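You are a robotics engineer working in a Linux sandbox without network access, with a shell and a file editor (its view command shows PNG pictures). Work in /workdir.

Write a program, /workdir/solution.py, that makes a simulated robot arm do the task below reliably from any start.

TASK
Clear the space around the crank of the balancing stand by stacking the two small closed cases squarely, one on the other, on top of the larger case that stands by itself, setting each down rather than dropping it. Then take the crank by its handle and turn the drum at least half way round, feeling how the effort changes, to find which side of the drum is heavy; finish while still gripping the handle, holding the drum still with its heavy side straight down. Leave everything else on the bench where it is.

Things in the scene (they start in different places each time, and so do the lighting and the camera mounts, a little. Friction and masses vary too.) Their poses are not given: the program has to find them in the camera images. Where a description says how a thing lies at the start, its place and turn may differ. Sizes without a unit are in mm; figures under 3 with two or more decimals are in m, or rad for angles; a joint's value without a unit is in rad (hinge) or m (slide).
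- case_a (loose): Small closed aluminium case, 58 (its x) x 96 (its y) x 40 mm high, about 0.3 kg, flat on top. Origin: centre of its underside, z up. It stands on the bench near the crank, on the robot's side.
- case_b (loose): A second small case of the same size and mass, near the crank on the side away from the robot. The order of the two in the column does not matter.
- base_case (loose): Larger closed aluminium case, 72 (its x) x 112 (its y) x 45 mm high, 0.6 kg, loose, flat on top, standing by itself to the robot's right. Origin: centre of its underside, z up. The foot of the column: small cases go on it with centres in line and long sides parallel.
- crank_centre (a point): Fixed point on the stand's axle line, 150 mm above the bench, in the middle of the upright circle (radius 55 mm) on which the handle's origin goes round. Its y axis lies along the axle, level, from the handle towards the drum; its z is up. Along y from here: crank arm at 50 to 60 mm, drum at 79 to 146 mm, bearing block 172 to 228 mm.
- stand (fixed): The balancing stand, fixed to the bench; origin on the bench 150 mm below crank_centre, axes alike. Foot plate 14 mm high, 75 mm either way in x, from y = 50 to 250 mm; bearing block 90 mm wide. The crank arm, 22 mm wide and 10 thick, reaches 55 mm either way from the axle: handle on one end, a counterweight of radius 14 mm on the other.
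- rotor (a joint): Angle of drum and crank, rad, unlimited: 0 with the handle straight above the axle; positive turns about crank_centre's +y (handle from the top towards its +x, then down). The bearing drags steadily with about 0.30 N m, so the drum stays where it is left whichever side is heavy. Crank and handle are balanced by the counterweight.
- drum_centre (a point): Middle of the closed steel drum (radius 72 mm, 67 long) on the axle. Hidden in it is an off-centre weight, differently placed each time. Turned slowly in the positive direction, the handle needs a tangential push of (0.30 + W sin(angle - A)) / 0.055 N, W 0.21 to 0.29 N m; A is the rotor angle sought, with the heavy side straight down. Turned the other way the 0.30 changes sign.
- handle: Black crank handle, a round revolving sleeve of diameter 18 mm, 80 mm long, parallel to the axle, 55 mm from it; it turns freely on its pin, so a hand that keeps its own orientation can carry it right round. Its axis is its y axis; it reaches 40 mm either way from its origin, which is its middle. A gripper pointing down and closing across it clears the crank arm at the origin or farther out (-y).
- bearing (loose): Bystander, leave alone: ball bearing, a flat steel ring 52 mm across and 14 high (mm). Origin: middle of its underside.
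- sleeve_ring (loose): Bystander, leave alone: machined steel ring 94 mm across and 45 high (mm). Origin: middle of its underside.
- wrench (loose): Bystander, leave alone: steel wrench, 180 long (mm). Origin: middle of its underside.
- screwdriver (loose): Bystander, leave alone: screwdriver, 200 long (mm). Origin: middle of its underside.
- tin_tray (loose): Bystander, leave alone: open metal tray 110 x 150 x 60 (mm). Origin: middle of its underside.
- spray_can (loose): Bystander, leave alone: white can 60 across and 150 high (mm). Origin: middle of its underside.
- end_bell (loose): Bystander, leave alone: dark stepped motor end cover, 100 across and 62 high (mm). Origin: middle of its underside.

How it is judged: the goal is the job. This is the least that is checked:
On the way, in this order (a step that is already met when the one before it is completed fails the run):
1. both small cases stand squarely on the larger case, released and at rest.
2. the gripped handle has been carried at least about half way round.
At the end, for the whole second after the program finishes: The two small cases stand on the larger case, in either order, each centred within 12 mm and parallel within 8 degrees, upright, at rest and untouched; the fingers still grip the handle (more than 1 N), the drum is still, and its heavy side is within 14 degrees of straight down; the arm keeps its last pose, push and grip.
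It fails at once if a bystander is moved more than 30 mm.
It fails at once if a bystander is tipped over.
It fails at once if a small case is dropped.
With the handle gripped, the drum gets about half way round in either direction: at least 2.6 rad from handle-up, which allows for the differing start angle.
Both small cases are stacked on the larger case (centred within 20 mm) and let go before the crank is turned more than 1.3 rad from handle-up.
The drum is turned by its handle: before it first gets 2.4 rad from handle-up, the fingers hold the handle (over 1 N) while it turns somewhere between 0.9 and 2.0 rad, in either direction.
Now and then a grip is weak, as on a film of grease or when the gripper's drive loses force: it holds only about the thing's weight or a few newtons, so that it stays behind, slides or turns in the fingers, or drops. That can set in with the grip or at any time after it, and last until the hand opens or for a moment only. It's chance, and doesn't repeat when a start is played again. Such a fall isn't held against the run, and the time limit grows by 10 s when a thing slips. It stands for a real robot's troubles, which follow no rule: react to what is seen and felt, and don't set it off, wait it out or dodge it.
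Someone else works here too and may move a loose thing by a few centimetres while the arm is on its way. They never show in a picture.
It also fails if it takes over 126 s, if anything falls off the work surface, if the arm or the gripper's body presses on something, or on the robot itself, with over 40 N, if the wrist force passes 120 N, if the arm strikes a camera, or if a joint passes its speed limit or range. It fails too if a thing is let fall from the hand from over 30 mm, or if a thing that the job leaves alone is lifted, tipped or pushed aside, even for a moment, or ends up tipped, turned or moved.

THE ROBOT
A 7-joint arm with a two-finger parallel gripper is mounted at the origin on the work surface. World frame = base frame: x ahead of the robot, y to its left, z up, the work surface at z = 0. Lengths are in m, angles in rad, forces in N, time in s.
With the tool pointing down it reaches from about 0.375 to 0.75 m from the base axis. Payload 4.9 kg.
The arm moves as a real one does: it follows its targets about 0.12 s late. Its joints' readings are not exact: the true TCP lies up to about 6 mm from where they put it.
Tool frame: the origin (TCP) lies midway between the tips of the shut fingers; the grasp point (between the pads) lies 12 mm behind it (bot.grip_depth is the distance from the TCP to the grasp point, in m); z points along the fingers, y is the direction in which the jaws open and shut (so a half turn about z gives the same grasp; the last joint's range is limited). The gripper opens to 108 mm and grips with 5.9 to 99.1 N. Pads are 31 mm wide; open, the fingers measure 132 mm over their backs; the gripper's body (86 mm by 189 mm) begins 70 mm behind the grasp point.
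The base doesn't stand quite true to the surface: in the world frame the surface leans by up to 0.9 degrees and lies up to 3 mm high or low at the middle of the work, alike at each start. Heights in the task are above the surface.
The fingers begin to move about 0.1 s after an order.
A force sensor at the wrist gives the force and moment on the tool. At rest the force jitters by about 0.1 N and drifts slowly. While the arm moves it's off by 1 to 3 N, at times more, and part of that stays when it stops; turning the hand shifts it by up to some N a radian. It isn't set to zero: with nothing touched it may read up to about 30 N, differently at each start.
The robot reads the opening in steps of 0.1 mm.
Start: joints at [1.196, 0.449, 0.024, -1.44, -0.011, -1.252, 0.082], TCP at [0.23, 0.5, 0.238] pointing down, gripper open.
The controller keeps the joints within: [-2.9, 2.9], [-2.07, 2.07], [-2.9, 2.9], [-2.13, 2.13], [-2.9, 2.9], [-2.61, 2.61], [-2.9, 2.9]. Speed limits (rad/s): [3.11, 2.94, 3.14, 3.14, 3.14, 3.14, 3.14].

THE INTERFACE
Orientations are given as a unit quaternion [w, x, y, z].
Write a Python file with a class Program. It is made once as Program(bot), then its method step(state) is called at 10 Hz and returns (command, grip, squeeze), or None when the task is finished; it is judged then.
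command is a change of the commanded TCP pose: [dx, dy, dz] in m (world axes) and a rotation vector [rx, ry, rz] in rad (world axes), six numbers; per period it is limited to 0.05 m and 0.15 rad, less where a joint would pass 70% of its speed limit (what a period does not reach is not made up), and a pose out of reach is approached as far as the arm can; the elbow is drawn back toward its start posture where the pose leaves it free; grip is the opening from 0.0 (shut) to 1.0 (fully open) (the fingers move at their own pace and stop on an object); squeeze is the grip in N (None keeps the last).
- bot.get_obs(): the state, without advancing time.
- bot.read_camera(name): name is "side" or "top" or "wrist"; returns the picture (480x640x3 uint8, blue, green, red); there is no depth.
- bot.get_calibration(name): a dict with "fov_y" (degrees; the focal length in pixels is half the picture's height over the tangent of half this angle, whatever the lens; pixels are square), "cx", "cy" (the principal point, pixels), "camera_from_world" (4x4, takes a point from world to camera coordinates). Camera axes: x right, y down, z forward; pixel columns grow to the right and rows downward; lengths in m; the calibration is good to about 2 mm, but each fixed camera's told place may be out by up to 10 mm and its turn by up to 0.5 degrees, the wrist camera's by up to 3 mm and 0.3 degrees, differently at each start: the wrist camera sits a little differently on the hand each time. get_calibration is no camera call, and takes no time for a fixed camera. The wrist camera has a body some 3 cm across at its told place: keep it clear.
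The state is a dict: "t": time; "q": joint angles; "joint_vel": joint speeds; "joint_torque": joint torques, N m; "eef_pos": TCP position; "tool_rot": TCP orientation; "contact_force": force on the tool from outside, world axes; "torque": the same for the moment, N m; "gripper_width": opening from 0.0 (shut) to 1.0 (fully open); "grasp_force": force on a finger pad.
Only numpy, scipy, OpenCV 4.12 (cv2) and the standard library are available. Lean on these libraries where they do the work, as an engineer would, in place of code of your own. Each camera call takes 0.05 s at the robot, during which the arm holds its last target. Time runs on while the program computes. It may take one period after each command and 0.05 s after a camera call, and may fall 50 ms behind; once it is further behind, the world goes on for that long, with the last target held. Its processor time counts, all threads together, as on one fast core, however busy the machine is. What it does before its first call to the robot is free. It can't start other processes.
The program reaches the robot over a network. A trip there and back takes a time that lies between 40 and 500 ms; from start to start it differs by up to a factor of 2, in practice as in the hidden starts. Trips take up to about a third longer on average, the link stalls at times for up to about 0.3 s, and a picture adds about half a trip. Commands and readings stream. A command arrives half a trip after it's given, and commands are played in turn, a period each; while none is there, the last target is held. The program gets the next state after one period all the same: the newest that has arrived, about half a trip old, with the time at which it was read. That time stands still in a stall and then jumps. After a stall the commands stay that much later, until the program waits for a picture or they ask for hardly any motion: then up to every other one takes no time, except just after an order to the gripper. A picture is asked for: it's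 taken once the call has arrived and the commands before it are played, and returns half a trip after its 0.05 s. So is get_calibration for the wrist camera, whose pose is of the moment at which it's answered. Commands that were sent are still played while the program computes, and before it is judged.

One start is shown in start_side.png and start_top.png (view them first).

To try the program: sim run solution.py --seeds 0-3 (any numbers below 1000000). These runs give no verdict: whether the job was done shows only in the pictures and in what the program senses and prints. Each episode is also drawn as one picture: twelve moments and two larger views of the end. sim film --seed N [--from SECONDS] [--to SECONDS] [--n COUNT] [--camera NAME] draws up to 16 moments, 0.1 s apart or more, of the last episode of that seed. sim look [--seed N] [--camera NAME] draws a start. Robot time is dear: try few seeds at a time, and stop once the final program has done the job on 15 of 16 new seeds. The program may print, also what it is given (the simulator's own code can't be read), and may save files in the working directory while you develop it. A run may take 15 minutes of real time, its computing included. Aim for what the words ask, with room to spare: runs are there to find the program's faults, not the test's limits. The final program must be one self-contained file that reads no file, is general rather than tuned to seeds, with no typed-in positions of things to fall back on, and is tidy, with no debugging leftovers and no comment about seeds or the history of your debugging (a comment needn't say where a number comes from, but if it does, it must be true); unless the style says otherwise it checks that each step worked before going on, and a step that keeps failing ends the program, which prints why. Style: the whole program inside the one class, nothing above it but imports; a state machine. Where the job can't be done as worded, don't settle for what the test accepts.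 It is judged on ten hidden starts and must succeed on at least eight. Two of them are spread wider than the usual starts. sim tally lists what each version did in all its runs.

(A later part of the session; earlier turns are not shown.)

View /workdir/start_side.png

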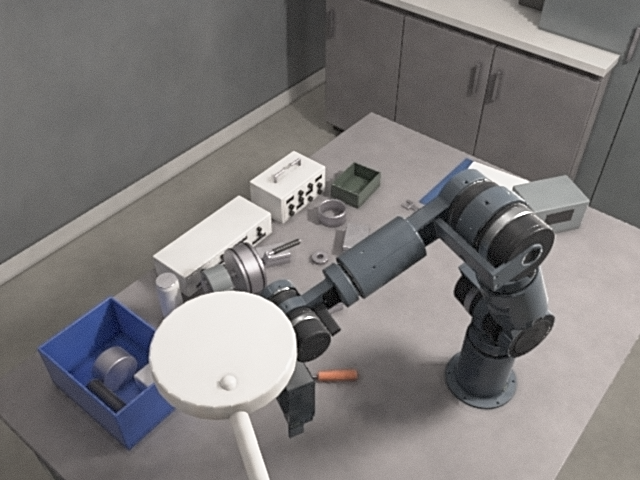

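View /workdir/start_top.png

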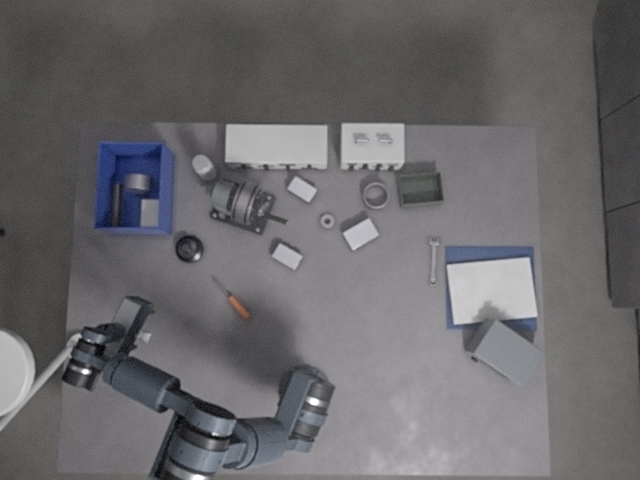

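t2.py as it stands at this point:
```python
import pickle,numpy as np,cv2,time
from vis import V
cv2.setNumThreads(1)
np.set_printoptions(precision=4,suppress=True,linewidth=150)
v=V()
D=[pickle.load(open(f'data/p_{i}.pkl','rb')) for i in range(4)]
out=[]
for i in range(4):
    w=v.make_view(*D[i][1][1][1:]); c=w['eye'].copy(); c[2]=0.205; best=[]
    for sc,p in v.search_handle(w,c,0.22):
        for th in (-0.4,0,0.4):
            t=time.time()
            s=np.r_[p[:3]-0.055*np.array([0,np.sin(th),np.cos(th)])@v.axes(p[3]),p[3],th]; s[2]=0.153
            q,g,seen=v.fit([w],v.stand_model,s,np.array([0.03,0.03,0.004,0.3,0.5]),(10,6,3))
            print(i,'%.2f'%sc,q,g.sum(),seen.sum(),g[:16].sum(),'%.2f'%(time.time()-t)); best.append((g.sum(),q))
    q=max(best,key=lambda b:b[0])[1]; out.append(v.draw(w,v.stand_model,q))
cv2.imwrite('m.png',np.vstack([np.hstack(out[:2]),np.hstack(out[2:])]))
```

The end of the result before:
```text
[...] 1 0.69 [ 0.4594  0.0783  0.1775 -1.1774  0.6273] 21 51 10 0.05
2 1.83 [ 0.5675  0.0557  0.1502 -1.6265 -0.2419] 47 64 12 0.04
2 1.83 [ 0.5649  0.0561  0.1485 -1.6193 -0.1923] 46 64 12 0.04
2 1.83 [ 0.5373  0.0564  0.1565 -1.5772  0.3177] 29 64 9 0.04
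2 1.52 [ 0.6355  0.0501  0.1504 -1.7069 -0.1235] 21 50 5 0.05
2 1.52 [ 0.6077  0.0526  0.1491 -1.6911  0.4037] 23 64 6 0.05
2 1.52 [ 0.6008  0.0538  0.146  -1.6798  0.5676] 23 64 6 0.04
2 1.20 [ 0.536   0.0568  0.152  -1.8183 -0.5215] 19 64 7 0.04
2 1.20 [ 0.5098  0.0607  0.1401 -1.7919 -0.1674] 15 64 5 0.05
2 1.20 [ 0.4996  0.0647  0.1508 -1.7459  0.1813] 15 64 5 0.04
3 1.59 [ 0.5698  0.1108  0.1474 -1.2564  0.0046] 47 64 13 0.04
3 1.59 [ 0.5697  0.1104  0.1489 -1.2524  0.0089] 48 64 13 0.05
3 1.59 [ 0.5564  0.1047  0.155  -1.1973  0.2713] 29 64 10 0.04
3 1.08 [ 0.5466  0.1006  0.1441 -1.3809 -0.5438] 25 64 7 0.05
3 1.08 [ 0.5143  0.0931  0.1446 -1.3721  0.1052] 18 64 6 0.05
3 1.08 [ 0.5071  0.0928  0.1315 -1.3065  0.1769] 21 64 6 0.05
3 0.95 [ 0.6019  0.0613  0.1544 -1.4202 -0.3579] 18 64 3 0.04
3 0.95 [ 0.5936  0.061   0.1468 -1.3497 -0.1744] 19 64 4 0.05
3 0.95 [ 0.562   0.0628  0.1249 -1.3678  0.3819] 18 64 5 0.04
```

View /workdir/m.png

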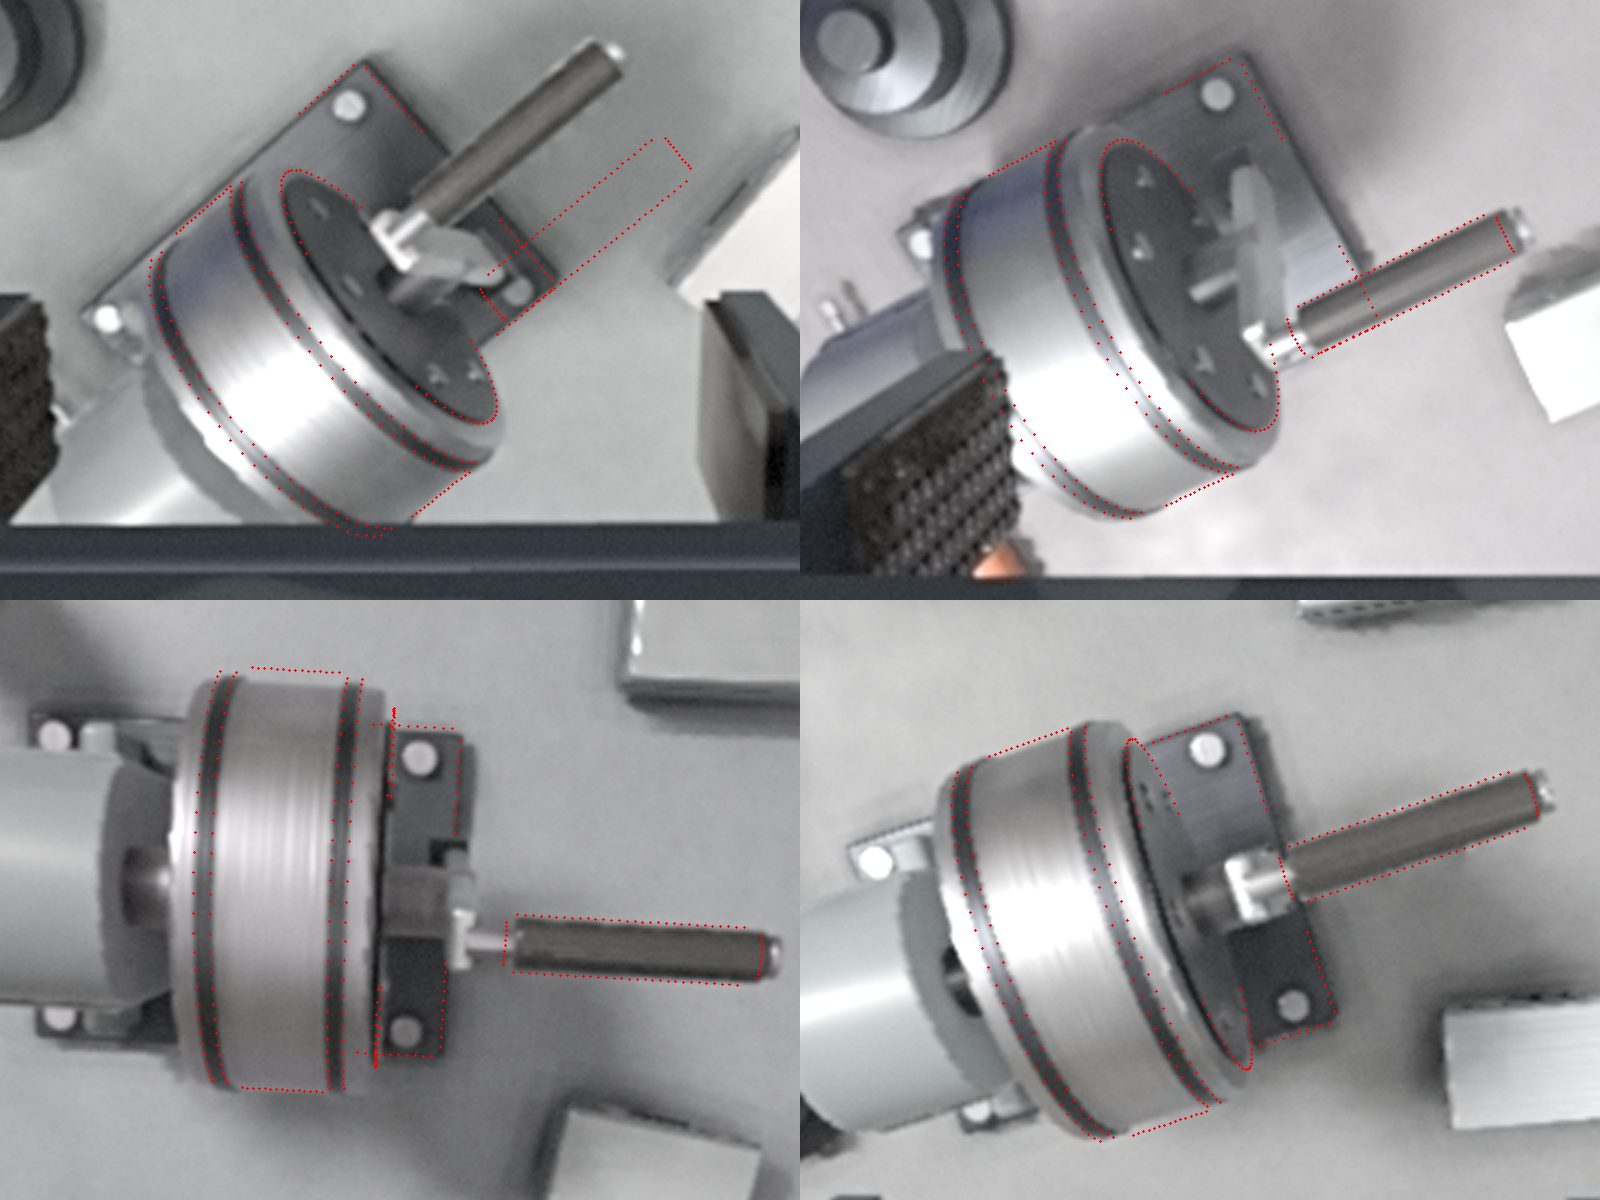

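```bash
cd /workdir; sim film --seed 3 --from 7 --to 15 --n 4 --camera side; sim film --seed 3 --from 11 --to 11.1 --n 1 --camera side
```

```text
picture: /workdir/pics/part_0_3.png
picture: /workdir/pics/part_1_3.png
```

View /workdir/pics/part_0_3.png

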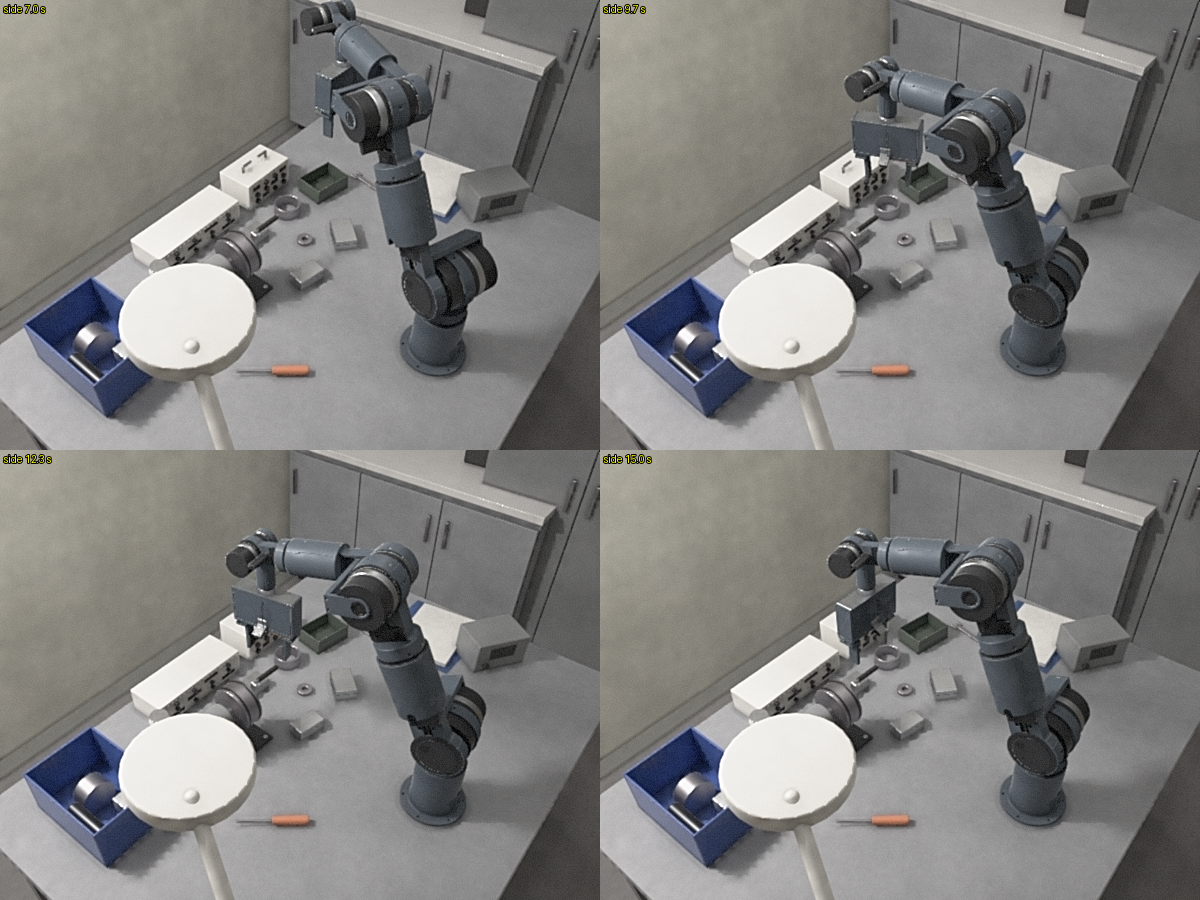

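```bash
cd /workdir; cat > solution.py <<'E'
import cv2
import numpy as np
from scipy.optimize import least_squares
from scipy.spatial.transform import Rotation


class Program:
    """Stacks the two small cases on the larger one, then turns the drum heavy side down.

    A state machine: each state is a generator that yields one arm command per period and
    returns the next state.

    Hand pose:  x, y, z, yaw, lean (about the jaw axis, the wrist leaning to the camera's side).
    Case pose:  x, y, z of the middle of its top, yaw of its long side.
    Stand pose: x, y, z of the crank centre, yaw of the axle (drum to handle), rotor angle.
    """

    class Trouble(Exception):
        """The job cannot go on; carries the reason."""

    SMALL = np.array([0.096, 0.058, 0.040])
    LARGE = np.array([0.112, 0.072, 0.045])
    BEVEL = 0.0016              # a case's flat top ends this far inside its outline
    AXLE_HEIGHT = 0.150
    CRANK = 0.055
    DRAG = 0.30 / CRANK         # N at the handle
    DIMS = np.array([0.0895, 0.0945, 0.1305, 0.1355, 0.062, 0.071, 0.0085, 0.075, 0.05, 0.04, 0.04, 0.071])

    PERIOD = 0.1
    STROKE = 0.108
    BODY = np.array([0.043, 0.095])     # half sizes of the gripper's body
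    SAFE_Z = 0.26                       # fingertips clear everything on the bench
    CASE_BITE = 0.025                   # fingertips this far below a case's top
    CASE_SQUEEZE = 25.0
    HANDLE_BITE = 0.014                 # fingertips this far below the handle's axis
    HANDLE_OUT = 0.012                  # grip this far outside the handle's middle
    HANDLE_SQUEEZE = 40.0
    TURN_RATE = 0.6
    SURVEY_POSES = ((0.47, 0.10), (0.48, -0.25), (0.42, 0.22), (0.55, -0.05), (0.42, -0.15))

    # ---------------------------------------------------------------- state machine

    def __init__(self, bot):
        cv2.setNumThreads(1)
        self.bot = bot
        self.obs = bot.get_obs()
        self.pose = self.measured_pose()
        self.opening, self.squeeze = self.STROKE, self.CASE_SQUEEZE

        calibration = bot.get_calibration("wrist")
        focal = 240 / np.tan(np.radians(calibration["fov_y"]) / 2)
        lens = np.array([[focal, 0, calibration["cx"]], [0, focal, calibration["cy"]], [0, 0, 1]])
        self.image_from_tool = lens @ (calibration["camera_from_world"] @ self.tool_frame())[:3]

        self.stand = None       # stand pose
        self.column = None      # pose of the column's top case
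        self.stacked = 0        # small cases on the column
        self.loose = []         # small cases still to be stacked, the next one first
        self.held = None        # held case's top from the TCP, in the hand's level axes
        self.centre = None      # middle of the TCP's circle while the handle is gripped
        self.unloaded = None    # force reading with nothing touched
        self.heavy = None       # rotor angle with the heavy side down
        self.setbacks = {}
        self.state = self.survey()

    def step(self, state):
        self.obs = state
        while self.state is not None:
            try:
                return next(self.state), self.opening / self.STROKE, self.squeeze
            except StopIteration as done:
                self.state = done.value() if done.value else None
            except self.Trouble as trouble:
                self.say(f"giving up: {trouble}")
                self.state = None
        return None

    def say(self, text):
        print(f"{self.obs['t']:6.1f} s  {text}")

    def setback(self, what, allowed=3):
        """Notes a failed step, and ends the program if it keeps failing."""
        self.setbacks[what] = self.setbacks.get(what, 0) + 1
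        if self.setbacks[what] > allowed:
            raise self.Trouble(f"{what}, {self.setbacks[what]} times")
        self.say(f"{what}; trying again")

    # ---------------------------------------------------------------- states: the cases

    def survey(self):
        """Looks over the bench until the stand and the three cases are found."""
        for x, y in self.SURVEY_POSES:
            yield from self.move([x, y, 0.46, 0, 0], speed=0.35)
            view = yield from self.look()
            below = view["eye"][:2]
            if self.stand is None:
                self.stand = self.find_stand(view)
            if len(self.loose) < 2:
                for case in self.find_cases(view, self.SMALL, [*below, self.SMALL[2]], 0.30, count=4):
                    if all(self.apart(case, other) > 0.05 for other in self.loose):
                        self.loose.append(case)
            if self.column is None and y < 0:
                found = self.find_cases(view, self.LARGE, [*below, self.LARGE[2]], 0.30, count=3)
                self.column = found[0] if found else None
            if self.stand is not None and self.column is not None and len(self.loose) >= 2:
                self.loose = sorted(self.loose, key=lambda case: self.apart(case, self.stand))[:2]
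                self.loose.sort(key=lambda case: case[0])
                self.say(f"found stand {self.stand.round(3)}, larger case {self.column.round(3)}, "
                         f"small cases {self.loose[0].round(3)} {self.loose[1].round(3)}")
                return self.reach_case
        raise self.Trouble("the stand and the three cases were not all found")

    def reach_case(self):
        """Comes down to just above the next case, following it if it has been moved."""
        yield from self.rise()
        self.opening = self.SMALL[1] + 0.034
        grasp = self.plan_grasp(self.loose[0])
        yield from self.move(self.backed_off(grasp, self.SAFE_Z))
        radius = 0.09
        for attempt in range(5):
            view = yield from self.look()
            case = self.refind(view, self.SMALL, self.loose[0], radius)
            if case is None:
                self.setback("the case is not where it was last seen")
                return self.search_case
            moved = self.apart(case, self.loose[0]) + 0.05 * abs(self.wrap(case[3] - self.loose[0][3], np.pi))
            self.say(f"case seen at {case.round(4)}, {moved * 1000:.0f} mm from where expected")
            self.loose[0], radius = case, 0.06
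            if attempt > 0 and moved < 0.008:
                return self.grip_case
            grasp = self.plan_grasp(case)
            if moved > 0.008 or abs(grasp[3:] - self.pose[3:]).max() > 0.1:
                yield from self.rise()
                yield from self.move(self.backed_off(grasp, self.SAFE_Z))
            yield from self.move(self.backed_off(grasp, case[2] + 0.02))
        raise self.Trouble("the case does not keep still")

    def grip_case(self):
        """Lowers the fingers round the case, grips it and checks that it comes along."""
        case = self.loose[0]
        grasp = self.grasp_pose(case, self.nearest(case[3], self.pose[3], np.pi), self.pose[4])
        before = self.obs["contact_force"]
        free = yield from self.move(grasp, speed=0.05, stop=lambda: self.pushed(before) > 12)
        if not free:
            self.setback("the fingers met something on the way down")
            return self.reach_case
        yield from self.close(self.CASE_SQUEEZE)
        if self.holds(self.SMALL[1]):
            self.held = self.axes(grasp[3]) @ (case[:3] - grasp[:3])
            yield from self.move(self.backed_off(grasp, grasp[2] + 0.012), speed=0.05)
            view = yield from self.look()
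            if self.check_held(view) < 0.005:
                return self.carry_case
            yield from self.move(grasp, speed=0.03)
        self.setback("the case did not come with the hand", allowed=4)
        yield from self.release(self.SMALL[1] + 0.034)
        return self.reach_case

    def carry_case(self):
        """Takes the case out from the stand to a place beside the column."""
        underside = max(self.column[2] + 0.022, self.stand[2] - self.AXLE_HEIGHT + 0.075)
        lifted = self.backed_off(self.pose, underside + self.SMALL[2] - self.held[2])
        out = self.axes(self.stand[3])[0]
        clear = lifted.copy()
        clear[:3] += out * max(0.0, 0.17 - out @ (lifted[:3] - self.stand[:3]))
        for waypoint in (lifted, clear, self.beside_column(clear)):
            yield from self.move(waypoint, stop=self.lost_case)
            if self.lost_case():
                return self.case_lost
        return self.align_case

    def align_case(self):
        """Finds the column afresh and brings the case squarely over it."""
        size = self.SMALL if self.stacked else self.LARGE
        height = self.pose[2]
        view = yield from self.look()
        if self.lost_case():
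            return self.case_lost
        self.check_held(view)
        column = self.refind(view, size, self.column, 0.07)
        if column is None:
            self.setback("the column is not in sight")
            yield from self.move(self.beside_column(self.pose + [0, 0, 0.04, 0, 0]), stop=self.lost_case)
            return self.align_case
        self.say(f"column seen at {column.round(4)}, {self.apart(column, self.column) * 1000:.0f} mm from where expected")
        self.column = column
        above = self.place_pose(0.015)
        yield from self.move([*above[:2], max(height, above[2]), *above[3:]], stop=self.lost_case)
        yield from self.move(above, stop=self.lost_case)
        closer = yield from self.look()
        if self.lost_case():
            return self.case_lost
        slid = self.check_held(closer)
        column, good, seen = self.fit_case([view, closer], size, column)
        self.say(f"column from above {column.round(4)} {good.sum()} of {seen.sum()}")
        if good.sum() < max(4, 0.55 * seen.sum()) or self.apart(column, self.column) > 0.005:
            self.setback("the column is not under the case")
            self.pose[2] += 0
            yield from self.move([*above[:2], height, *above[3:]], stop=self.lost_case)
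            yield from self.move(self.beside_column(self.pose), stop=self.lost_case)
            return self.align_case
        self.column = column
        return self.set_down

    def set_down(self):
        """Creeps down until the column bears the case, and lets go."""
        before = self.obs["contact_force"]
        yield from self.move(self.place_pose(0.008), speed=0.03, stop=self.lost_case)
        floor = self.place_pose(-0.012)[2]
        borne = 0
        while borne < 2:
            if self.lost_case():
                return self.case_lost
            if self.pose[2] < floor:
                self.setback("the case found nothing to stand on")
                yield from self.move(self.place_pose(0.025), stop=self.lost_case)
                yield from self.move(self.beside_column(self.pose), stop=self.lost_case)
                return self.align_case
            push = self.obs["contact_force"][2] - before[2]
            borne = borne + 1 + (push > 5) if push > 2 else 0
            yield self.command(self.pose - [0, 0, 0.0005 * (borne < 2), 0, 0])
        self.say(f"touched down {(self.obs['eef_pos'][2] - self.place_pose(0)[2]) * 1000:+.1f} mm from the height seen")
        yield self.command([*self.pose[:2], self.obs["eef_pos"][2], *self.pose[3:]])
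        yield from self.hold(2)
        yield from self.release(self.SMALL[1] + 0.02)
        return self.check_column

    def check_column(self):
        """Backs off and checks that the case stands squarely on the column."""
        expected = self.column + [0, 0, self.SMALL[2], 0]
        yield from self.move(self.backed_off(self.pose, expected[2] + 0.07), speed=0.12)
        self.opening = self.STROKE
        view = yield from self.look()
        case = self.refind(view, self.SMALL, expected, 0.05)
        if case is None:
            self.setback("the case is not seen on the column")
            self.loose[0] = expected
            return self.search_case
        off, turned = self.apart(case, expected), abs(self.wrap(case[3] - expected[3], np.pi))
        self.say(f"case stands {off * 1000:.1f} mm and {np.degrees(turned):.1f} degrees from square {case.round(4)}")
        if off > 0.006 or turned > np.radians(4):
            self.setback("the case does not stand squarely")
            self.loose[0] = case
            return self.reach_case
        self.column = case
        self.stacked += 1
        self.loose.pop(0)
        return self.reach_case if self.loose else self.reach_handle

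    def case_lost(self):
        """The case has left the fingers: look for it below."""
        self.setback("the case slipped out of the fingers")
        self.loose[0] = np.array([*self.obs["eef_pos"][:2], self.loose[0][2], self.pose[3]])
        yield from self.release(self.STROKE)
        return self.search_case

    def search_case(self):
        """Looks from above for the case in hand, on the bench or on top of the column."""
        yield from self.rise()
        self.opening = self.STROKE
        last = self.loose[0]
        bench = self.column[2] - self.LARGE[2] - self.stacked * self.SMALL[2]
        for back, height in ((0.06, 0.32), (0.03, 0.44)):
            bearing = np.arctan2(last[1], last[0])
            yield from self.move([*self.in_reach(last[:2] - back * self.axes(bearing)[0, :2]), height, bearing, 0])
            view = yield from self.look()
            found = self.find_cases(view, self.SMALL, [*self.column[:2], self.column[2] + self.SMALL[2]], 0.05)
            found += [case for case in self.find_cases(view, self.SMALL, [*last[:2], bench + self.SMALL[2]], 0.2, count=4)
                      if all(self.apart(case, other) > 0.05 for other in (self.column, *self.loose[1:]))]
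            if found:
                self.loose[0] = found[0]
                return self.reach_case
        raise self.Trouble("the case is nowhere to be seen lying flat")

    # ---------------------------------------------------------------- states: the crank

    def reach_handle(self):
        """Measures the stand and the crank's angle, and puts the open fingers round the handle."""
        yield from self.rise()
        self.opening = self.STROKE
        out, yaw = self.axes(self.stand[3])[0], self.stand[3]
        views = []
        for along, height in ((-0.06, 0.15), (self.HANDLE_OUT, 0.11)):
            yield from self.move([*(self.stand[:3] + along * out + [0, 0, height]), yaw, 0])
            views.append((yield from self.look()))
        stand = self.refit_stand(views)
        if stand is None:
            self.setback("the crank is not seen clearly")
            return self.reach_handle
        self.say(f"stand {stand.round(4)}")
        self.stand = stand
        self.centre = stand[:3] + self.HANDLE_OUT * self.axes(stand[3])[0] - [0, 0, self.HANDLE_BITE]
        grasp = self.crank_pose(stand[4])
        self.opening = 0.05
        yield from self.move([*grasp[:2], self.pose[2], *grasp[3:]])
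        yield from self.move(grasp + [0, 0, 0.03, 0, 0])
        yield from self.move(grasp, speed=0.06)
        return self.grip_handle

    def grip_handle(self):
        """Takes the force sensor's zero, then grips the handle."""
        yield from self.settle()
        readings = []
        for sway in np.sin(np.linspace(0, 2 * np.pi, 17)):
            readings.append(self.obs["contact_force"])
            yield self.command(self.crank_pose(self.stand[4]) + [0, 0, 0.002 * sway, 0, 0])
        self.unloaded = np.median(readings, axis=0)
        yield from self.settle()
        yield from self.close(self.HANDLE_SQUEEZE)
        if not self.holds(0.018):
            self.setback("the handle is not between the fingers")
            yield from self.release(0.05)
            return self.reach_handle
        return self.feel_drum if self.heavy is None else self.park_drum

    def feel_drum(self):
        """Turns the drum right round and fits the effort against the angle."""
        yield from self.look()
        samples = yield from self.turn(self.stand[4] + 2 * np.pi + 0.3)
        self.heavy, weight, drag, scatter = self.fit_effort(samples)
        self.say(f"heavy side down at {np.degrees(self.heavy):.1f} degrees: weight {weight:.2f} N, drag {drag:.2f} N, scatter {scatter:.2f} N")
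        yield from self.look()
        samples = yield from self.turn(self.stand[4] - 2 * np.pi - 0.3)
        self.heavy, weight, drag, scatter = self.fit_effort(samples)
        self.say(f"heavy side down at {np.degrees(self.heavy):.1f} degrees: weight {weight:.2f} N, drag {drag:.2f} N, scatter {scatter:.2f} N")
        return self.park_drum

    def park_drum(self):
        yield from self.turn(self.nearest(self.heavy, self.stand[4], 2 * np.pi))
        yield from self.settle()
        yield from self.look()
        return None

    # ---------------------------------------------------------------- turning

    def crank_pose(self, angle):
        spoke = np.array([0, np.sin(angle), np.cos(angle)]) @ self.axes(self.stand[3])
        return np.array([*(self.centre + self.CRANK * spoke), self.stand[3], 0])

    def turn(self, goal):
        """Carries the handle to a rotor angle, letting the circle give way to forces across it.

        Returns rows of angle, tangential push and radial push.
        """
        axes, start = self.axes(self.stand[3]), self.stand[4]
        count = int(abs(goal - start) / (self.TURN_RATE * self.PERIOD)) + 4
        rate = np.minimum(np.minimum(np.arange(count) + 1, count - np.arange(count)), 4)
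        samples = []
        for target in start + (goal - start) * np.cumsum(rate) / rate.sum():
            _, side, up = axes @ (self.obs["eef_pos"] - self.centre)
            angle = self.nearest(np.arctan2(side, up), target, 2 * np.pi)
            spoke = np.array([0, np.sin(angle), np.cos(angle)]) @ axes
            tangent = np.cross(spoke, axes[0])
            push = self.unloaded - self.obs["contact_force"]
            self.centre -= np.clip(8e-6 * (push - tangent * (tangent @ push)), -3e-4, 3e-4)
            if abs(angle - start) > 0.15:
                samples.append((angle, tangent @ push, spoke @ push))
            self.stand[4] = target
            yield self.command(self.crank_pose(target))
        return np.array(samples)

    def fit_effort(self, samples):
        """Fits push = drag + weight * sin(angle - heavy)."""
        angle, push = samples[:, 0], samples[:, 1]
        terms = np.column_stack([np.sin(angle), -np.cos(angle), np.ones(len(angle))])
        result = least_squares(lambda c: terms @ c - push, np.zeros(3), loss="soft_l1", f_scale=0.5)
        a, b, drag = result.x
        return np.arctan2(b, a), np.hypot(a, b), drag, np.sqrt(np.mean(result.fun ** 2))

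    # ---------------------------------------------------------------- planning

    def grasp_pose(self, case, yaw, lean):
        """Hand pose with the grasp point above the middle of the case."""
        pose = np.array([case[0], case[1], case[2] - self.CASE_BITE, yaw, lean])
        pose[:2] += self.bot.grip_depth * self.rotation(pose).apply([0, 0, 1])[:2]
        return pose

    def plan_grasp(self, case):
        """The least leaning grasp whose way in keeps the gripper's body off the stand."""
        yaw = self.nearest(case[3], self.stand[3], np.pi)
        bearing = np.arctan2(case[1], case[0])
        options = [self.grasp_pose(case, option, lean)
                   for option in (yaw, self.nearest(yaw + np.pi, bearing, 2 * np.pi)) if abs(option - bearing) < 2.65
                   for lean in np.radians([15, 22, 30])]
        best = max(options, key=lambda pose: min(self.clearance(pose), 0.02))
        if self.clearance(best) < 0.003:
            raise self.Trouble("the case lies too close to the stand to be gripped")
        return best

    def clearance(self, pose):
        """Gap between the stand and the gripper's body as it comes in along the fingers."""
        angle = np.linspace(0, 2 * np.pi, 24)
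        circle = np.column_stack([0 * angle, np.sin(angle), np.cos(angle)])
        handle = self.CRANK * np.array([0, np.sin(self.stand[4]), np.cos(self.stand[4])])
        parts = [handle + 0.009 * circle + [u, 0, 0] for u in np.linspace(-0.05, 0.045, 6)]
        parts += [0.072 * circle + [u, 0, 0] for u in (-0.079, -0.11, -0.146)]
        parts += [s * handle + 0.014 * circle + [-0.045, 0, 0] for s in (-1, 0, 1)]
        points = self.stand[:3] + np.concatenate(parts) @ self.axes(self.stand[3])
        local = self.rotation(pose).inv().apply(points - pose[:3])
        return (np.abs(local[:, :2]) - self.BODY).max(axis=1).min()

    def backed_off(self, pose, height):
        """The pose drawn back along the fingers until the TCP is at a height."""
        fingers = self.rotation(pose).apply([0, 0, 1])
        return np.append(pose[:3] + fingers * (height - pose[2]) / fingers[2], pose[3:])

    def place_yaw(self):
        """The nearest yaw that lines the case up with the column and that the last joint allows."""
        bearing = np.arctan2(self.column[1], self.column[0])
        yaw = self.nearest(self.column[3], self.pose[3], np.pi)
        return yaw if abs(yaw - bearing) < 2.4 else yaw - np.pi * np.sign(yaw - bearing)

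    def place_pose(self, gap):
        """Hand pose with the held case square over the column, a gap above it."""
        yaw = self.place_yaw()
        top = self.column[:3] + [0, 0, self.SMALL[2] + gap]
        return np.array([*(top - self.held @ self.axes(yaw)), yaw, self.pose[4]])

    def beside_column(self, start):
        """A pose, level with start, from which the camera sees the column past the held case."""
        yaw = self.place_yaw()
        spots = [self.column[:2] - (np.array([0.04, side, 0]) @ self.axes(yaw))[:2] for side in (-0.11, 0.10)]
        spot = min(spots, key=lambda xy: self.apart(xy, start) + 10 * self.apart(xy, self.in_reach(xy)))
        return np.array([*spot, start[2], yaw, start[4]])

    @staticmethod
    def in_reach(xy):
        distance = np.hypot(*xy)
        return xy * np.clip(distance, 0.40, 0.70) / distance

    # ---------------------------------------------------------------- arm and gripper

    def command(self, pose):
        """The command that takes the commanded pose to a new one."""
        pose = np.array(pose, float)
        turn = (self.rotation(pose) * self.rotation(self.pose).inv()).as_rotvec()
        shift, self.pose = pose[:3] - self.pose[:3], pose
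        return np.concatenate([shift, turn])

    def move(self, goal, speed=0.25, stop=None):
        """Moves smoothly along a straight line; returns False if stop() cut it short."""
        start, change = self.pose, np.asarray(goal, float) - self.pose
        distance, turn = np.linalg.norm(change[:3]), np.abs(change[3:]).max()
        seconds = max(distance / speed, turn / 0.8, 1.6 * np.sqrt(distance))
        count = int(np.ceil(seconds / self.PERIOD))
        for i in range(1, count + 1):
            if stop and stop():
                return False
            yield self.command(start + change * (1 - np.cos(np.pi * i / count)) / 2)
        return True

    def rise(self):
        """Draws the hand back to where it is clear of everything."""
        if self.pose[2] < self.SAFE_Z:
            yield from self.move(self.backed_off(self.pose, self.SAFE_Z))

    def hold(self, periods):
        for _ in range(periods):
            yield np.zeros(6)

    def at_rest(self):
        return np.abs(self.obs["joint_vel"]).max() < 0.02

    def settle(self):
        """Waits until the readings show the arm at rest at its target."""
        for _ in range(15):
            yield from self.hold(1)
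            if self.at_rest() and np.linalg.norm(self.obs["eef_pos"] - self.pose[:3]) < 0.001:
                return

    def close(self, squeeze):
        """Shuts the fingers and waits until they have stopped."""
        yield from self.hold(1)
        self.opening, self.squeeze = 0.0, squeeze
        for _ in range(30):
            width = self.width()
            yield from self.hold(1)
            if width < 0.002 or (self.obs["grasp_force"] > 0.5 * squeeze and abs(self.width() - width) < 0.0005):
                return

    def release(self, opening):
        """Opens the fingers and waits until they have done so."""
        self.opening, self.held = opening, None
        for _ in range(25):
            yield from self.hold(1)
            if self.width() > opening - 0.008:
                return

    def width(self):
        return self.obs["gripper_width"] * self.STROKE

    def holds(self, width):
        return abs(self.width() - width) < 0.005 and self.obs["grasp_force"] > 0.4 * self.squeeze

    def lost_case(self):
        return self.width() < self.SMALL[1] - 0.008

    def pushed(self, before):
        return np.linalg.norm(self.obs["contact_force"] - before)

    def tool_frame(self):
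        frame = np.eye(4)
        frame[:3, :3] = Rotation.from_quat(self.obs["tool_rot"], scalar_first=True).as_matrix()
        frame[:3, 3] = self.obs["eef_pos"]
        return frame

    def measured_pose(self):
        x, y, z = self.tool_frame()[:3, 0]
        return np.array([*self.obs["eef_pos"], np.arctan2(y, x), -np.arcsin(z)])

    # ---------------------------------------------------------------- seeing: pictures

    def look(self):
        """Takes a wrist picture with the arm at rest."""
        for _ in range(4):
            yield from self.hold(4)
            image = self.bot.read_camera("wrist")
            self.obs = self.bot.get_obs()
            if self.at_rest():
                break
        actual = self.measured_pose()
        actual[3] = self.nearest(actual[3], self.pose[3], 2 * np.pi)
        if np.linalg.norm(actual[:3] - self.pose[:3]) > 0.003 or np.abs(actual[3:] - self.pose[3:]).max() > 0.02:
            self.say(f"arm short of target {(actual - self.pose).round(4)}")
            self.pose = actual
        return self.make_view(image)

    def make_view(self, image):
        """A picture with its projection, and masks of what the hand and its load leave in sight."""
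        frame = self.tool_frame()
        matrix = self.image_from_tool @ np.linalg.inv(frame)
        grey = cv2.cvtColor(image, cv2.COLOR_BGR2GRAY).astype(np.float32)
        view = {"matrix": matrix, "eye": -np.linalg.solve(matrix[:, :3], matrix[:, 3]),
                "grey": cv2.GaussianBlur(grey, (0, 0), 0.7), "clear": np.ones_like(grey)}

        def hide(origin, axes, *ranges):
            corners = origin + np.stack(np.meshgrid(*ranges), -1).reshape(-1, 3) @ axes
            cv2.fillConvexPoly(view["clear"], cv2.convexHull(self.project(view, corners).astype(np.int32)), 0)

        view["clear"][328:] = 0     # the gripper's body
        for side in (-1, 1):
            across = side * (self.width() / 2 + np.array([-0.002, 0.014]))
            hide(frame[:3, 3], frame[:3, :3].T, (-0.018, 0.018), across, (0.003, -0.08))
        view["past_fingers"] = view["clear"].copy()
        if self.held is not None:
            axes = self.axes(self.pose[3])
            hide(frame[:3, 3] + self.held @ axes, axes, (-0.051, 0.051), (-0.032, 0.032), (0.001, -0.042))
        return view

    @staticmethod
    def project(view, points):
        scaled = points @ view["matrix"][:, :3].T + view["matrix"][:, 3]
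        return scaled[..., :2] / scaled[..., 2:]

    @staticmethod
    def shifted(image, du, dv):
        return cv2.warpAffine(image, np.float32([[1, 0, du], [0, 1, dv]]), image.shape[::-1],
                              flags=cv2.INTER_LINEAR | cv2.WARP_INVERSE_MAP)

    def search(self, view, centre, radius, margin, yaws, rate, count):
        """The best distinct poses in a level plane, scored by rate() on maps of 2 mm cells."""
        cell = 0.002
        half, rim = int((radius + margin) / cell), int(margin / cell)
        hits = []
        for yaw in yaws:
            u, v, _ = self.axes(yaw) * cell
            corner = np.asarray(centre) - half * (u + v)
            warp = view["matrix"] @ np.vstack([np.column_stack([u, v, corner]), [0, 0, 1]])
            maps = [cv2.warpPerspective(view[key], warp, (2 * half + 1,) * 2,
                                        flags=cv2.INTER_LINEAR | cv2.WARP_INVERSE_MAP) for key in ("grey", "clear")]
            scores = rate(*maps)[rim:-rim, rim:-rim].copy()
            for _ in range(count):
                _, score, _, (i, j) = cv2.minMaxLoc(scores)
                cv2.circle(scores, (i, j), 15, -1e3, -1)
                hits.append((score, np.append(corner + (i + rim) * u + (j + rim) * v, yaw)))
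        kept = []
        for _, pose in sorted(hits, key=lambda hit: -hit[0]):
            if all(self.apart(pose, other) > 0.03 for other in kept):
                kept.append(pose)
        return kept[:count]

    def edges(self, view, points, tangents, polarity, reach):
        """Looks across each short piece of a model's outline for the edge in the picture.

        Returns the edges' places, normals and weights, and which pieces are in sight.
        """
        pixels = self.project(view, points)
        along = self.project(view, points + 0.001 * tangents) - pixels
        normals = along[..., ::-1] * (1, -1) / np.linalg.norm(along, axis=-1, keepdims=True)
        steps = np.arange(-reach - 0.5, reach + 0.6, 0.5)
        probes = (pixels[:, :, None] + steps[:, None] * normals[:, :, None]).astype(np.float32)
        grey, clear = (cv2.remap(view[key], probes.reshape(-1, len(steps), 2), None, cv2.INTER_LINEAR)
                       .reshape(probes.shape[:3]) for key in ("grey", "clear"))
        profile, steps = grey.mean(axis=1), steps[1:-1]
        slope, sign = profile[:, 2:] - profile[:, :-2], polarity[:, None]
        strength = np.maximum(slope * sign, 0) + (1 - np.abs(sign)) * np.abs(slope)
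        best = 1 + np.argmax((strength * np.exp(-0.5 * (steps / reach) ** 2))[:, 1:-1], axis=1)
        low, peak, high = (strength[np.arange(len(best)), best + i] for i in (-1, 0, 1))
        offset = steps[best] + np.clip(0.25 * (high - low) / np.maximum(2 * peak - low - high, 1e-3), -0.5, 0.5)
        seen, normal = clear.min(axis=(1, 2)) > 0.99, normals.mean(axis=1)
        return pixels.mean(axis=1) + offset[:, None] * normal, normal, seen * np.clip((peak - 1.2) / 4, 0, 1), seen

    def fit(self, views, model, start, spread, reaches=(7, 4, 2.5)):
        """Fits a model's outline to the edges in the views.

        Returns its pose, and for the last view which pieces match and which are in sight.
        """
        pose = np.array(start, float)
        for reach in reaches:
            found = [self.edges(view, *model(pose, view), reach) for view in views]
            weights = np.concatenate([weight for _, _, weight, _ in found])

            def misses(trial):
                return np.concatenate([((self.project(view, model(trial, view)[0]).mean(axis=1) - place) * normal).sum(axis=1)
                                       for view, (place, normal, _, _) in zip(views, found)])

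            pose = least_squares(lambda trial: np.append(misses(trial) * weights, (trial - start) / spread), pose,
                                 x_scale=np.minimum(spread, 0.01), loss="soft_l1", f_scale=0.5, max_nfev=8).x
        seen = found[-1][3]
        return pose, ((np.abs(misses(pose)) < 1.5) & (weights > 0.2))[-len(seen):], seen

    @staticmethod
    def line(start, end, pieces):
        """Points and tangents along a straight edge, five to a piece."""
        start, end = np.asarray(start, float), np.asarray(end, float)
        points = start + np.linspace(0, 1, pieces * 5).reshape(pieces, 5, 1) * (end - start)
        return points, np.broadcast_to((end - start) / np.linalg.norm(end - start), points.shape)

    # ---------------------------------------------------------------- seeing: the cases

    def fit_case(self, views, size, start, reaches=(7, 4, 2.5)):
        corners = np.array([(1, 1, 0), (-1, 1, 0), (-1, -1, 0), (1, -1, 0)]) * (size / 2 - self.BEVEL)
        sides = [self.line(0.95 * a + 0.05 * b, 0.05 * a + 0.95 * b, pieces)
                 for a, b, pieces in zip(corners, np.roll(corners, -1, axis=0), (8, 5, 8, 5))]
        points, tangents = (np.concatenate(part) for part in zip(*sides))
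        mostly_brighter = np.full(len(points), 0.5)

        def model(pose, _):
            axes = self.axes(pose[3])
            return pose[:3] + points @ axes, tangents @ axes, mostly_brighter

        return self.fit(views, model, start, np.array([0.02, 0.02, 0.004, 0.3]), reaches)

    def find_cases(self, view, size, centre, radius, count=2):
        """Case tops of a size near a place and at its height, the clearest first."""
        a, b = size[:2] / 0.004

        def rate(grey, clear):
            clear = (cv2.erode(clear, np.ones((3, 3))) > 0.99).astype(np.float32)
            du, dv = (np.abs(cv2.Sobel(grey, cv2.CV_32F, i, 1 - i, scale=0.125)) for i in (1, 0))
            gain = clear / (du + dv + 3)
            sides = []
            for edge, box, u, v in ((du - dv, (1, 2 * int(b) - 3), a - 0.8, 0), (dv - du, (2 * int(a) - 3, 1), 0, b - 0.8)):
                mean = cv2.blur(edge * gain, box) / np.maximum(cv2.blur(clear, box), 0.4)
                sides += [self.shifted(mean, s * u, s * v) for s in (-1, 1)]
            busy = cv2.blur((du + dv) * gain, (2 * int(a) - 9, 2 * int(b) - 9))
            return 0.7 * np.mean(sides, axis=0) + 0.3 * np.min(sides, axis=0) - 0.7 * busy

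        cases = []
        for start in self.search(view, centre, radius, 0.06, np.radians(np.arange(0, 180, 5)), rate, count):
            case, good, seen = self.fit_case([view], size, start)
            sides = sum(part.sum() >= 2 for part in np.split(good, [8, 13, 21]))
            if good.sum() >= max(16, 0.8 * seen.sum()) and sides >= 3 + (radius > 0.1) and abs(case[2] - start[2]) < 0.018:
                cases.append(case)
        return cases

    def refind(self, view, size, last, radius):
        """The case that was last seen at a pose, or None."""
        cases = self.find_cases(view, size, last[:3], radius)
        return min(cases, key=lambda case: self.apart(case, last), default=None)

    def check_held(self, view):
        """Measures where the case sits in the hand; returns how far that has changed."""
        axes, tcp = self.axes(self.pose[3]), self.obs["eef_pos"]
        view = dict(view, clear=view["past_fingers"])
        fits = [self.fit_case([view], self.SMALL, [*(tcp + self.held @ axes - [0, 0, sunk]), self.pose[3]])
                for sunk in (0, 0.006, 0.012, 0.018)]
        case, good, seen = max(fits, key=lambda fit: fit[1].sum())
        self.say(f"held {(axes @ (case[:3] - tcp)).round(4)} yaw {case[3] - self.pose[3]:.3f} was {self.held.round(4)} {good.sum()} of {seen.sum()}")
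        if good.sum() < 0.6 * seen.sum():
            return np.inf
        before, self.held = self.held, axes @ (case[:3] - tcp)
        return np.linalg.norm(self.held - before)

    # ---------------------------------------------------------------- seeing: the stand

    def stand_model(self, pose, view):
        """Outline of the handle (the first 16 pieces), the drum and the foot plate."""
        d = pose[5:] if len(pose) > 5 else self.DIMS
        axes, out = self.axes(pose[3]), np.array([1.0, 0, 0])
        eye = axes @ (view["eye"] - pose[:3])
        parts = []

        def ring(angle):
            return np.stack([0 * angle, np.sin(angle), np.cos(angle)], axis=-1)

        def arc(centre, radius, start, end, pieces, polarity):
            angle = np.linspace(start, end, pieces * 5).reshape(pieces, 5)
            parts.append((centre + radius * ring(angle), ring(angle + np.pi / 2), np.full(pieces, polarity)))

        def line(start, end, pieces, polarity=0):
            parts.append((*self.line(start, end, pieces), np.full(pieces, polarity)))

        def cylinder(centre, radius, start, end, pieces, polarity):
            to_eye = (eye - centre)[1:]
            facing = np.arctan2(*to_eye)
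            for side in (-1, 1):
                rim = centre + radius * ring(facing + side * np.arccos(radius / np.hypot(*to_eye)))
                line(rim + start * out, rim + end * out, pieces, side * polarity)
            return facing

        handle = self.CRANK * ring(pose[4])
        facing = cylinder(handle, d[6], -0.036, 0.036, 6, 1)
        arc(handle + d[9] * out, d[6], facing - 0.7, facing + 0.7, 2, -1)
        arc(handle - d[10] * out, d[6], facing - 0.7, facing + 0.7, 2, 1)
        facing = cylinder(np.zeros(3), d[11], -0.127, -0.098, 3, 0)
        for depth, polarity in zip(d[:4], (-1, 1, -1, 1)):       # the drum's two dark bands
            arc(-depth * out, d[5], facing - 1.2, facing + 1.2, 6, polarity)
        for side in (-1, 1):
            arc(-0.079 * out, d[4], facing + side * 0.5, facing + side * 2.5, 5, 0)     # its dark face
            line((-d[8], side * 0.03, -0.136), (-d[8], side * 0.07, -0.136), 2)
            line((-0.054, side * d[7], -0.136), (-0.09, side * d[7], -0.136), 2)
        points, tangents, polarity = (np.concatenate(part) for part in zip(*parts))
        return pose[:3] + points @ axes, tangents @ axes, polarity

    def handle_model(self, pose, view):
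        """Outline of the handle alone; pose is its middle and yaw."""
        upright = np.array([pose[0], pose[1], pose[2] - self.CRANK, pose[3], 0])
        return [part[:16] for part in self.stand_model(upright, view)]

    def find_stand(self, view):
        """Looks for a dark bar with the drum's two bands behind it, and fits the stand there."""
        def rate(grey, clear):
            grey = np.log(grey + 20)
            smooth = cv2.blur(grey, (9, 3))
            bar = np.minimum(self.shifted(smooth, 0, -7), self.shifted(smooth, 0, 7)) - cv2.dilate(smooth, np.ones((3, 1)))
            bar = np.mean([self.shifted(np.tanh(bar / 0.3), u, 0) for u in (-14, -5, 5, 14)], axis=0)
            smooth = cv2.blur(grey, (1, 15))
            band = cv2.dilate(np.minimum(self.shifted(smooth, -3, 0), self.shifted(smooth, 3, 0)) - smooth, np.ones((1, 5)))
            bands = np.minimum(self.shifted(band, -47, 0), self.shifted(band, -69, 0))
            return (bar + 0.5 * np.tanh(bands / 0.3)) * cv2.blur(clear, (31, 9))

        centre = [*view["eye"][:2], self.AXLE_HEIGHT + self.CRANK]
        for handle in self.search(view, centre, 0.2, 0.15, np.radians(np.arange(-165, -10, 6)), rate, 4):
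            handle, good, _ = self.fit([view], self.handle_model, handle, np.array([0.02, 0.02, 0.001, 0.3]))
            if good.sum() < 12:
                continue
            for angle in (0, 0.2, -0.2, 0.4, -0.4, 0.6, -0.6):
                spoke = self.CRANK * np.array([0, np.sin(angle), np.cos(angle)])
                ray = handle[:3] - view["eye"]
                middle = view["eye"] + ray * (self.AXLE_HEIGHT + spoke[2] - view["eye"][2]) / ray[2]
                start = np.array([*(middle - spoke @ self.axes(handle[3])), handle[3], angle])
                stand, good, seen = self.fit([view], self.stand_model, start, np.array([0.02, 0.02, 0.003, 0.2, 0.3]))
                if good[:16].sum() >= 12 and good.sum() >= max(38, 0.7 * seen.sum()):
                    return stand
        return None

    def refit_stand(self, views):
        """The stand's pose from close views, with the handle sought all round its circle."""
        def handle_match(angle):
            pose = np.append(self.stand[:4], angle)
            return sum(self.edges(view, *self.stand_model(pose, view), 3)[2][:16].sum() for view in views)

        angles = self.stand[4] + np.arange(-3.1, 3.15, 0.05)
        angle = max(angles, key=lambda angle: handle_match(angle) - abs(angle - self.stand[4]))
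        stand, good, seen = self.fit(views, self.stand_model, np.append(self.stand[:4], angle),
                                     np.array([0.01, 0.01, 0.005, 0.1, 0.2]), (10, 6, 3, 2.5))
        self.say(f"stand fit {good[:16].sum()} {good.sum()} {seen.sum()}")
        return stand if good[:16].sum() >= 10 and good.sum() >= 0.55 * seen.sum() else None

    # ---------------------------------------------------------------- geometry

    @staticmethod
    def rotation(pose):
        return Rotation.from_euler("ZYX", [pose[3], pose[4], np.pi])

    @staticmethod
    def axes(yaw):
        """Rows: along a yaw, to its left, up."""
        c, s = np.cos(yaw), np.sin(yaw)
        return np.array([[c, s, 0], [-s, c, 0], [0, 0, 1]])

    @staticmethod
    def apart(a, b):
        return np.hypot(a[0] - b[0], a[1] - b[1])

    @staticmethod
    def wrap(angle, period):
        return (angle + period / 2) % period - period / 2

    def nearest(self, angle, reference, period):
        return reference + self.wrap(angle - reference, period)
E
cat > wrap.txt <<'E'


import pickle as _pk, os as _os, time as _time
_Base = Program
class Program(_Base):
    def __init__(s, bot):
        s._log=[]; s._pics=[]; s._said=[]
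        super().__init__(bot)
    def say(s,t):
        s._said.append((s.obs['t'],t)); super().say(t)
    def make_view(s,im):
        s._pics.append(dict(im=im,obs=s.obs,state=s.state.__name__,d={k:__import__('copy').deepcopy(getattr(s,k)) for k in ('pose','held','stand','column','loose','stacked','image_from_tool')}))
        return super().make_view(im)
    def step(s,st):
        try: r=super().step(st)
        except Exception:
            import traceback; print(traceback.format_exc()); r=None
        s._log.append(dict(st,cmd=s.pose.copy(),state=s.state.__name__ if s.state else '',centre=None if s.centre is None else s.centre.copy(),stand=None if s.stand is None else s.stand.copy(),unl=s.unloaded,opening=s.opening))
        if r is None or (st['t']>122 and not hasattr(s,'_n')):
            s._n='data/r_%d.pkl'%(int(_time.time()*100)%10**8); _pk.dump((s._log,s._pics,s._said),open(s._n,'wb')); print('saved',s._n)
        return r
E
cat > dev.sh <<'E'
cat solution.py wrap.txt > dev.py; sim run dev.py --seeds $1
E
cat > off.py <<'E'
import pickle,numpy as np,cv2,time,copy
from solution import Program
np.set_printoptions(precision=4,suppress=True,linewidth=170)
class Bot:
    grip_depth=0.012
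    def __init__(s):
        p=pickle.load(open('data/p_0.pkl','rb'))[1][1]; s.c,s.o=p[2],p[3]
    def get_obs(s): return s.o
    def get_calibration(s,n): return s.c
P=Program(Bot())
def load(pic):
    P.obs=pic['obs']
    for k,v in pic['d'].items(): setattr(P,k,copy.deepcopy(v))
    v=P.make_view(pic['im']); v['im']=pic['im']; return v
def dots(im,view,pts,f=1,col=(0,0,255)):
    for q in P.project(view,pts).reshape(-1,2): cv2.circle(im,tuple(((q+0.5)*f).astype(int)),1 if f>1 else 0,col,-1)
def sheet(ims,fn,cols=3):
    ims=list(ims)
    while len(ims)%cols: ims.append(ims[0]*0)
    cv2.imwrite(fn,np.vstack([np.hstack(ims[i:i+cols]) for i in range(0,len(ims),cols)]))
E
python3 -c "
from off import *
for i in range(4):
    p=pickle.load(open(f'data/p_{i}.pkl','rb'))[1][1]; P.obs=p[3]; v=P.make_view(p[1]); t=time.time(); print(P.find_stand(v),time.time()-t)
"
```

```text
None 0.3392946720123291
[ 0.4969  0.1658  0.1486 -1.11   -0.4852] 0.46486878395080566
[ 0.5658  0.0563  0.148  -1.6217 -0.2093] 0.32669830322265625
[ 0.5697  0.1107  0.1495 -1.2579  0.0082] 0.2796943187713623
```

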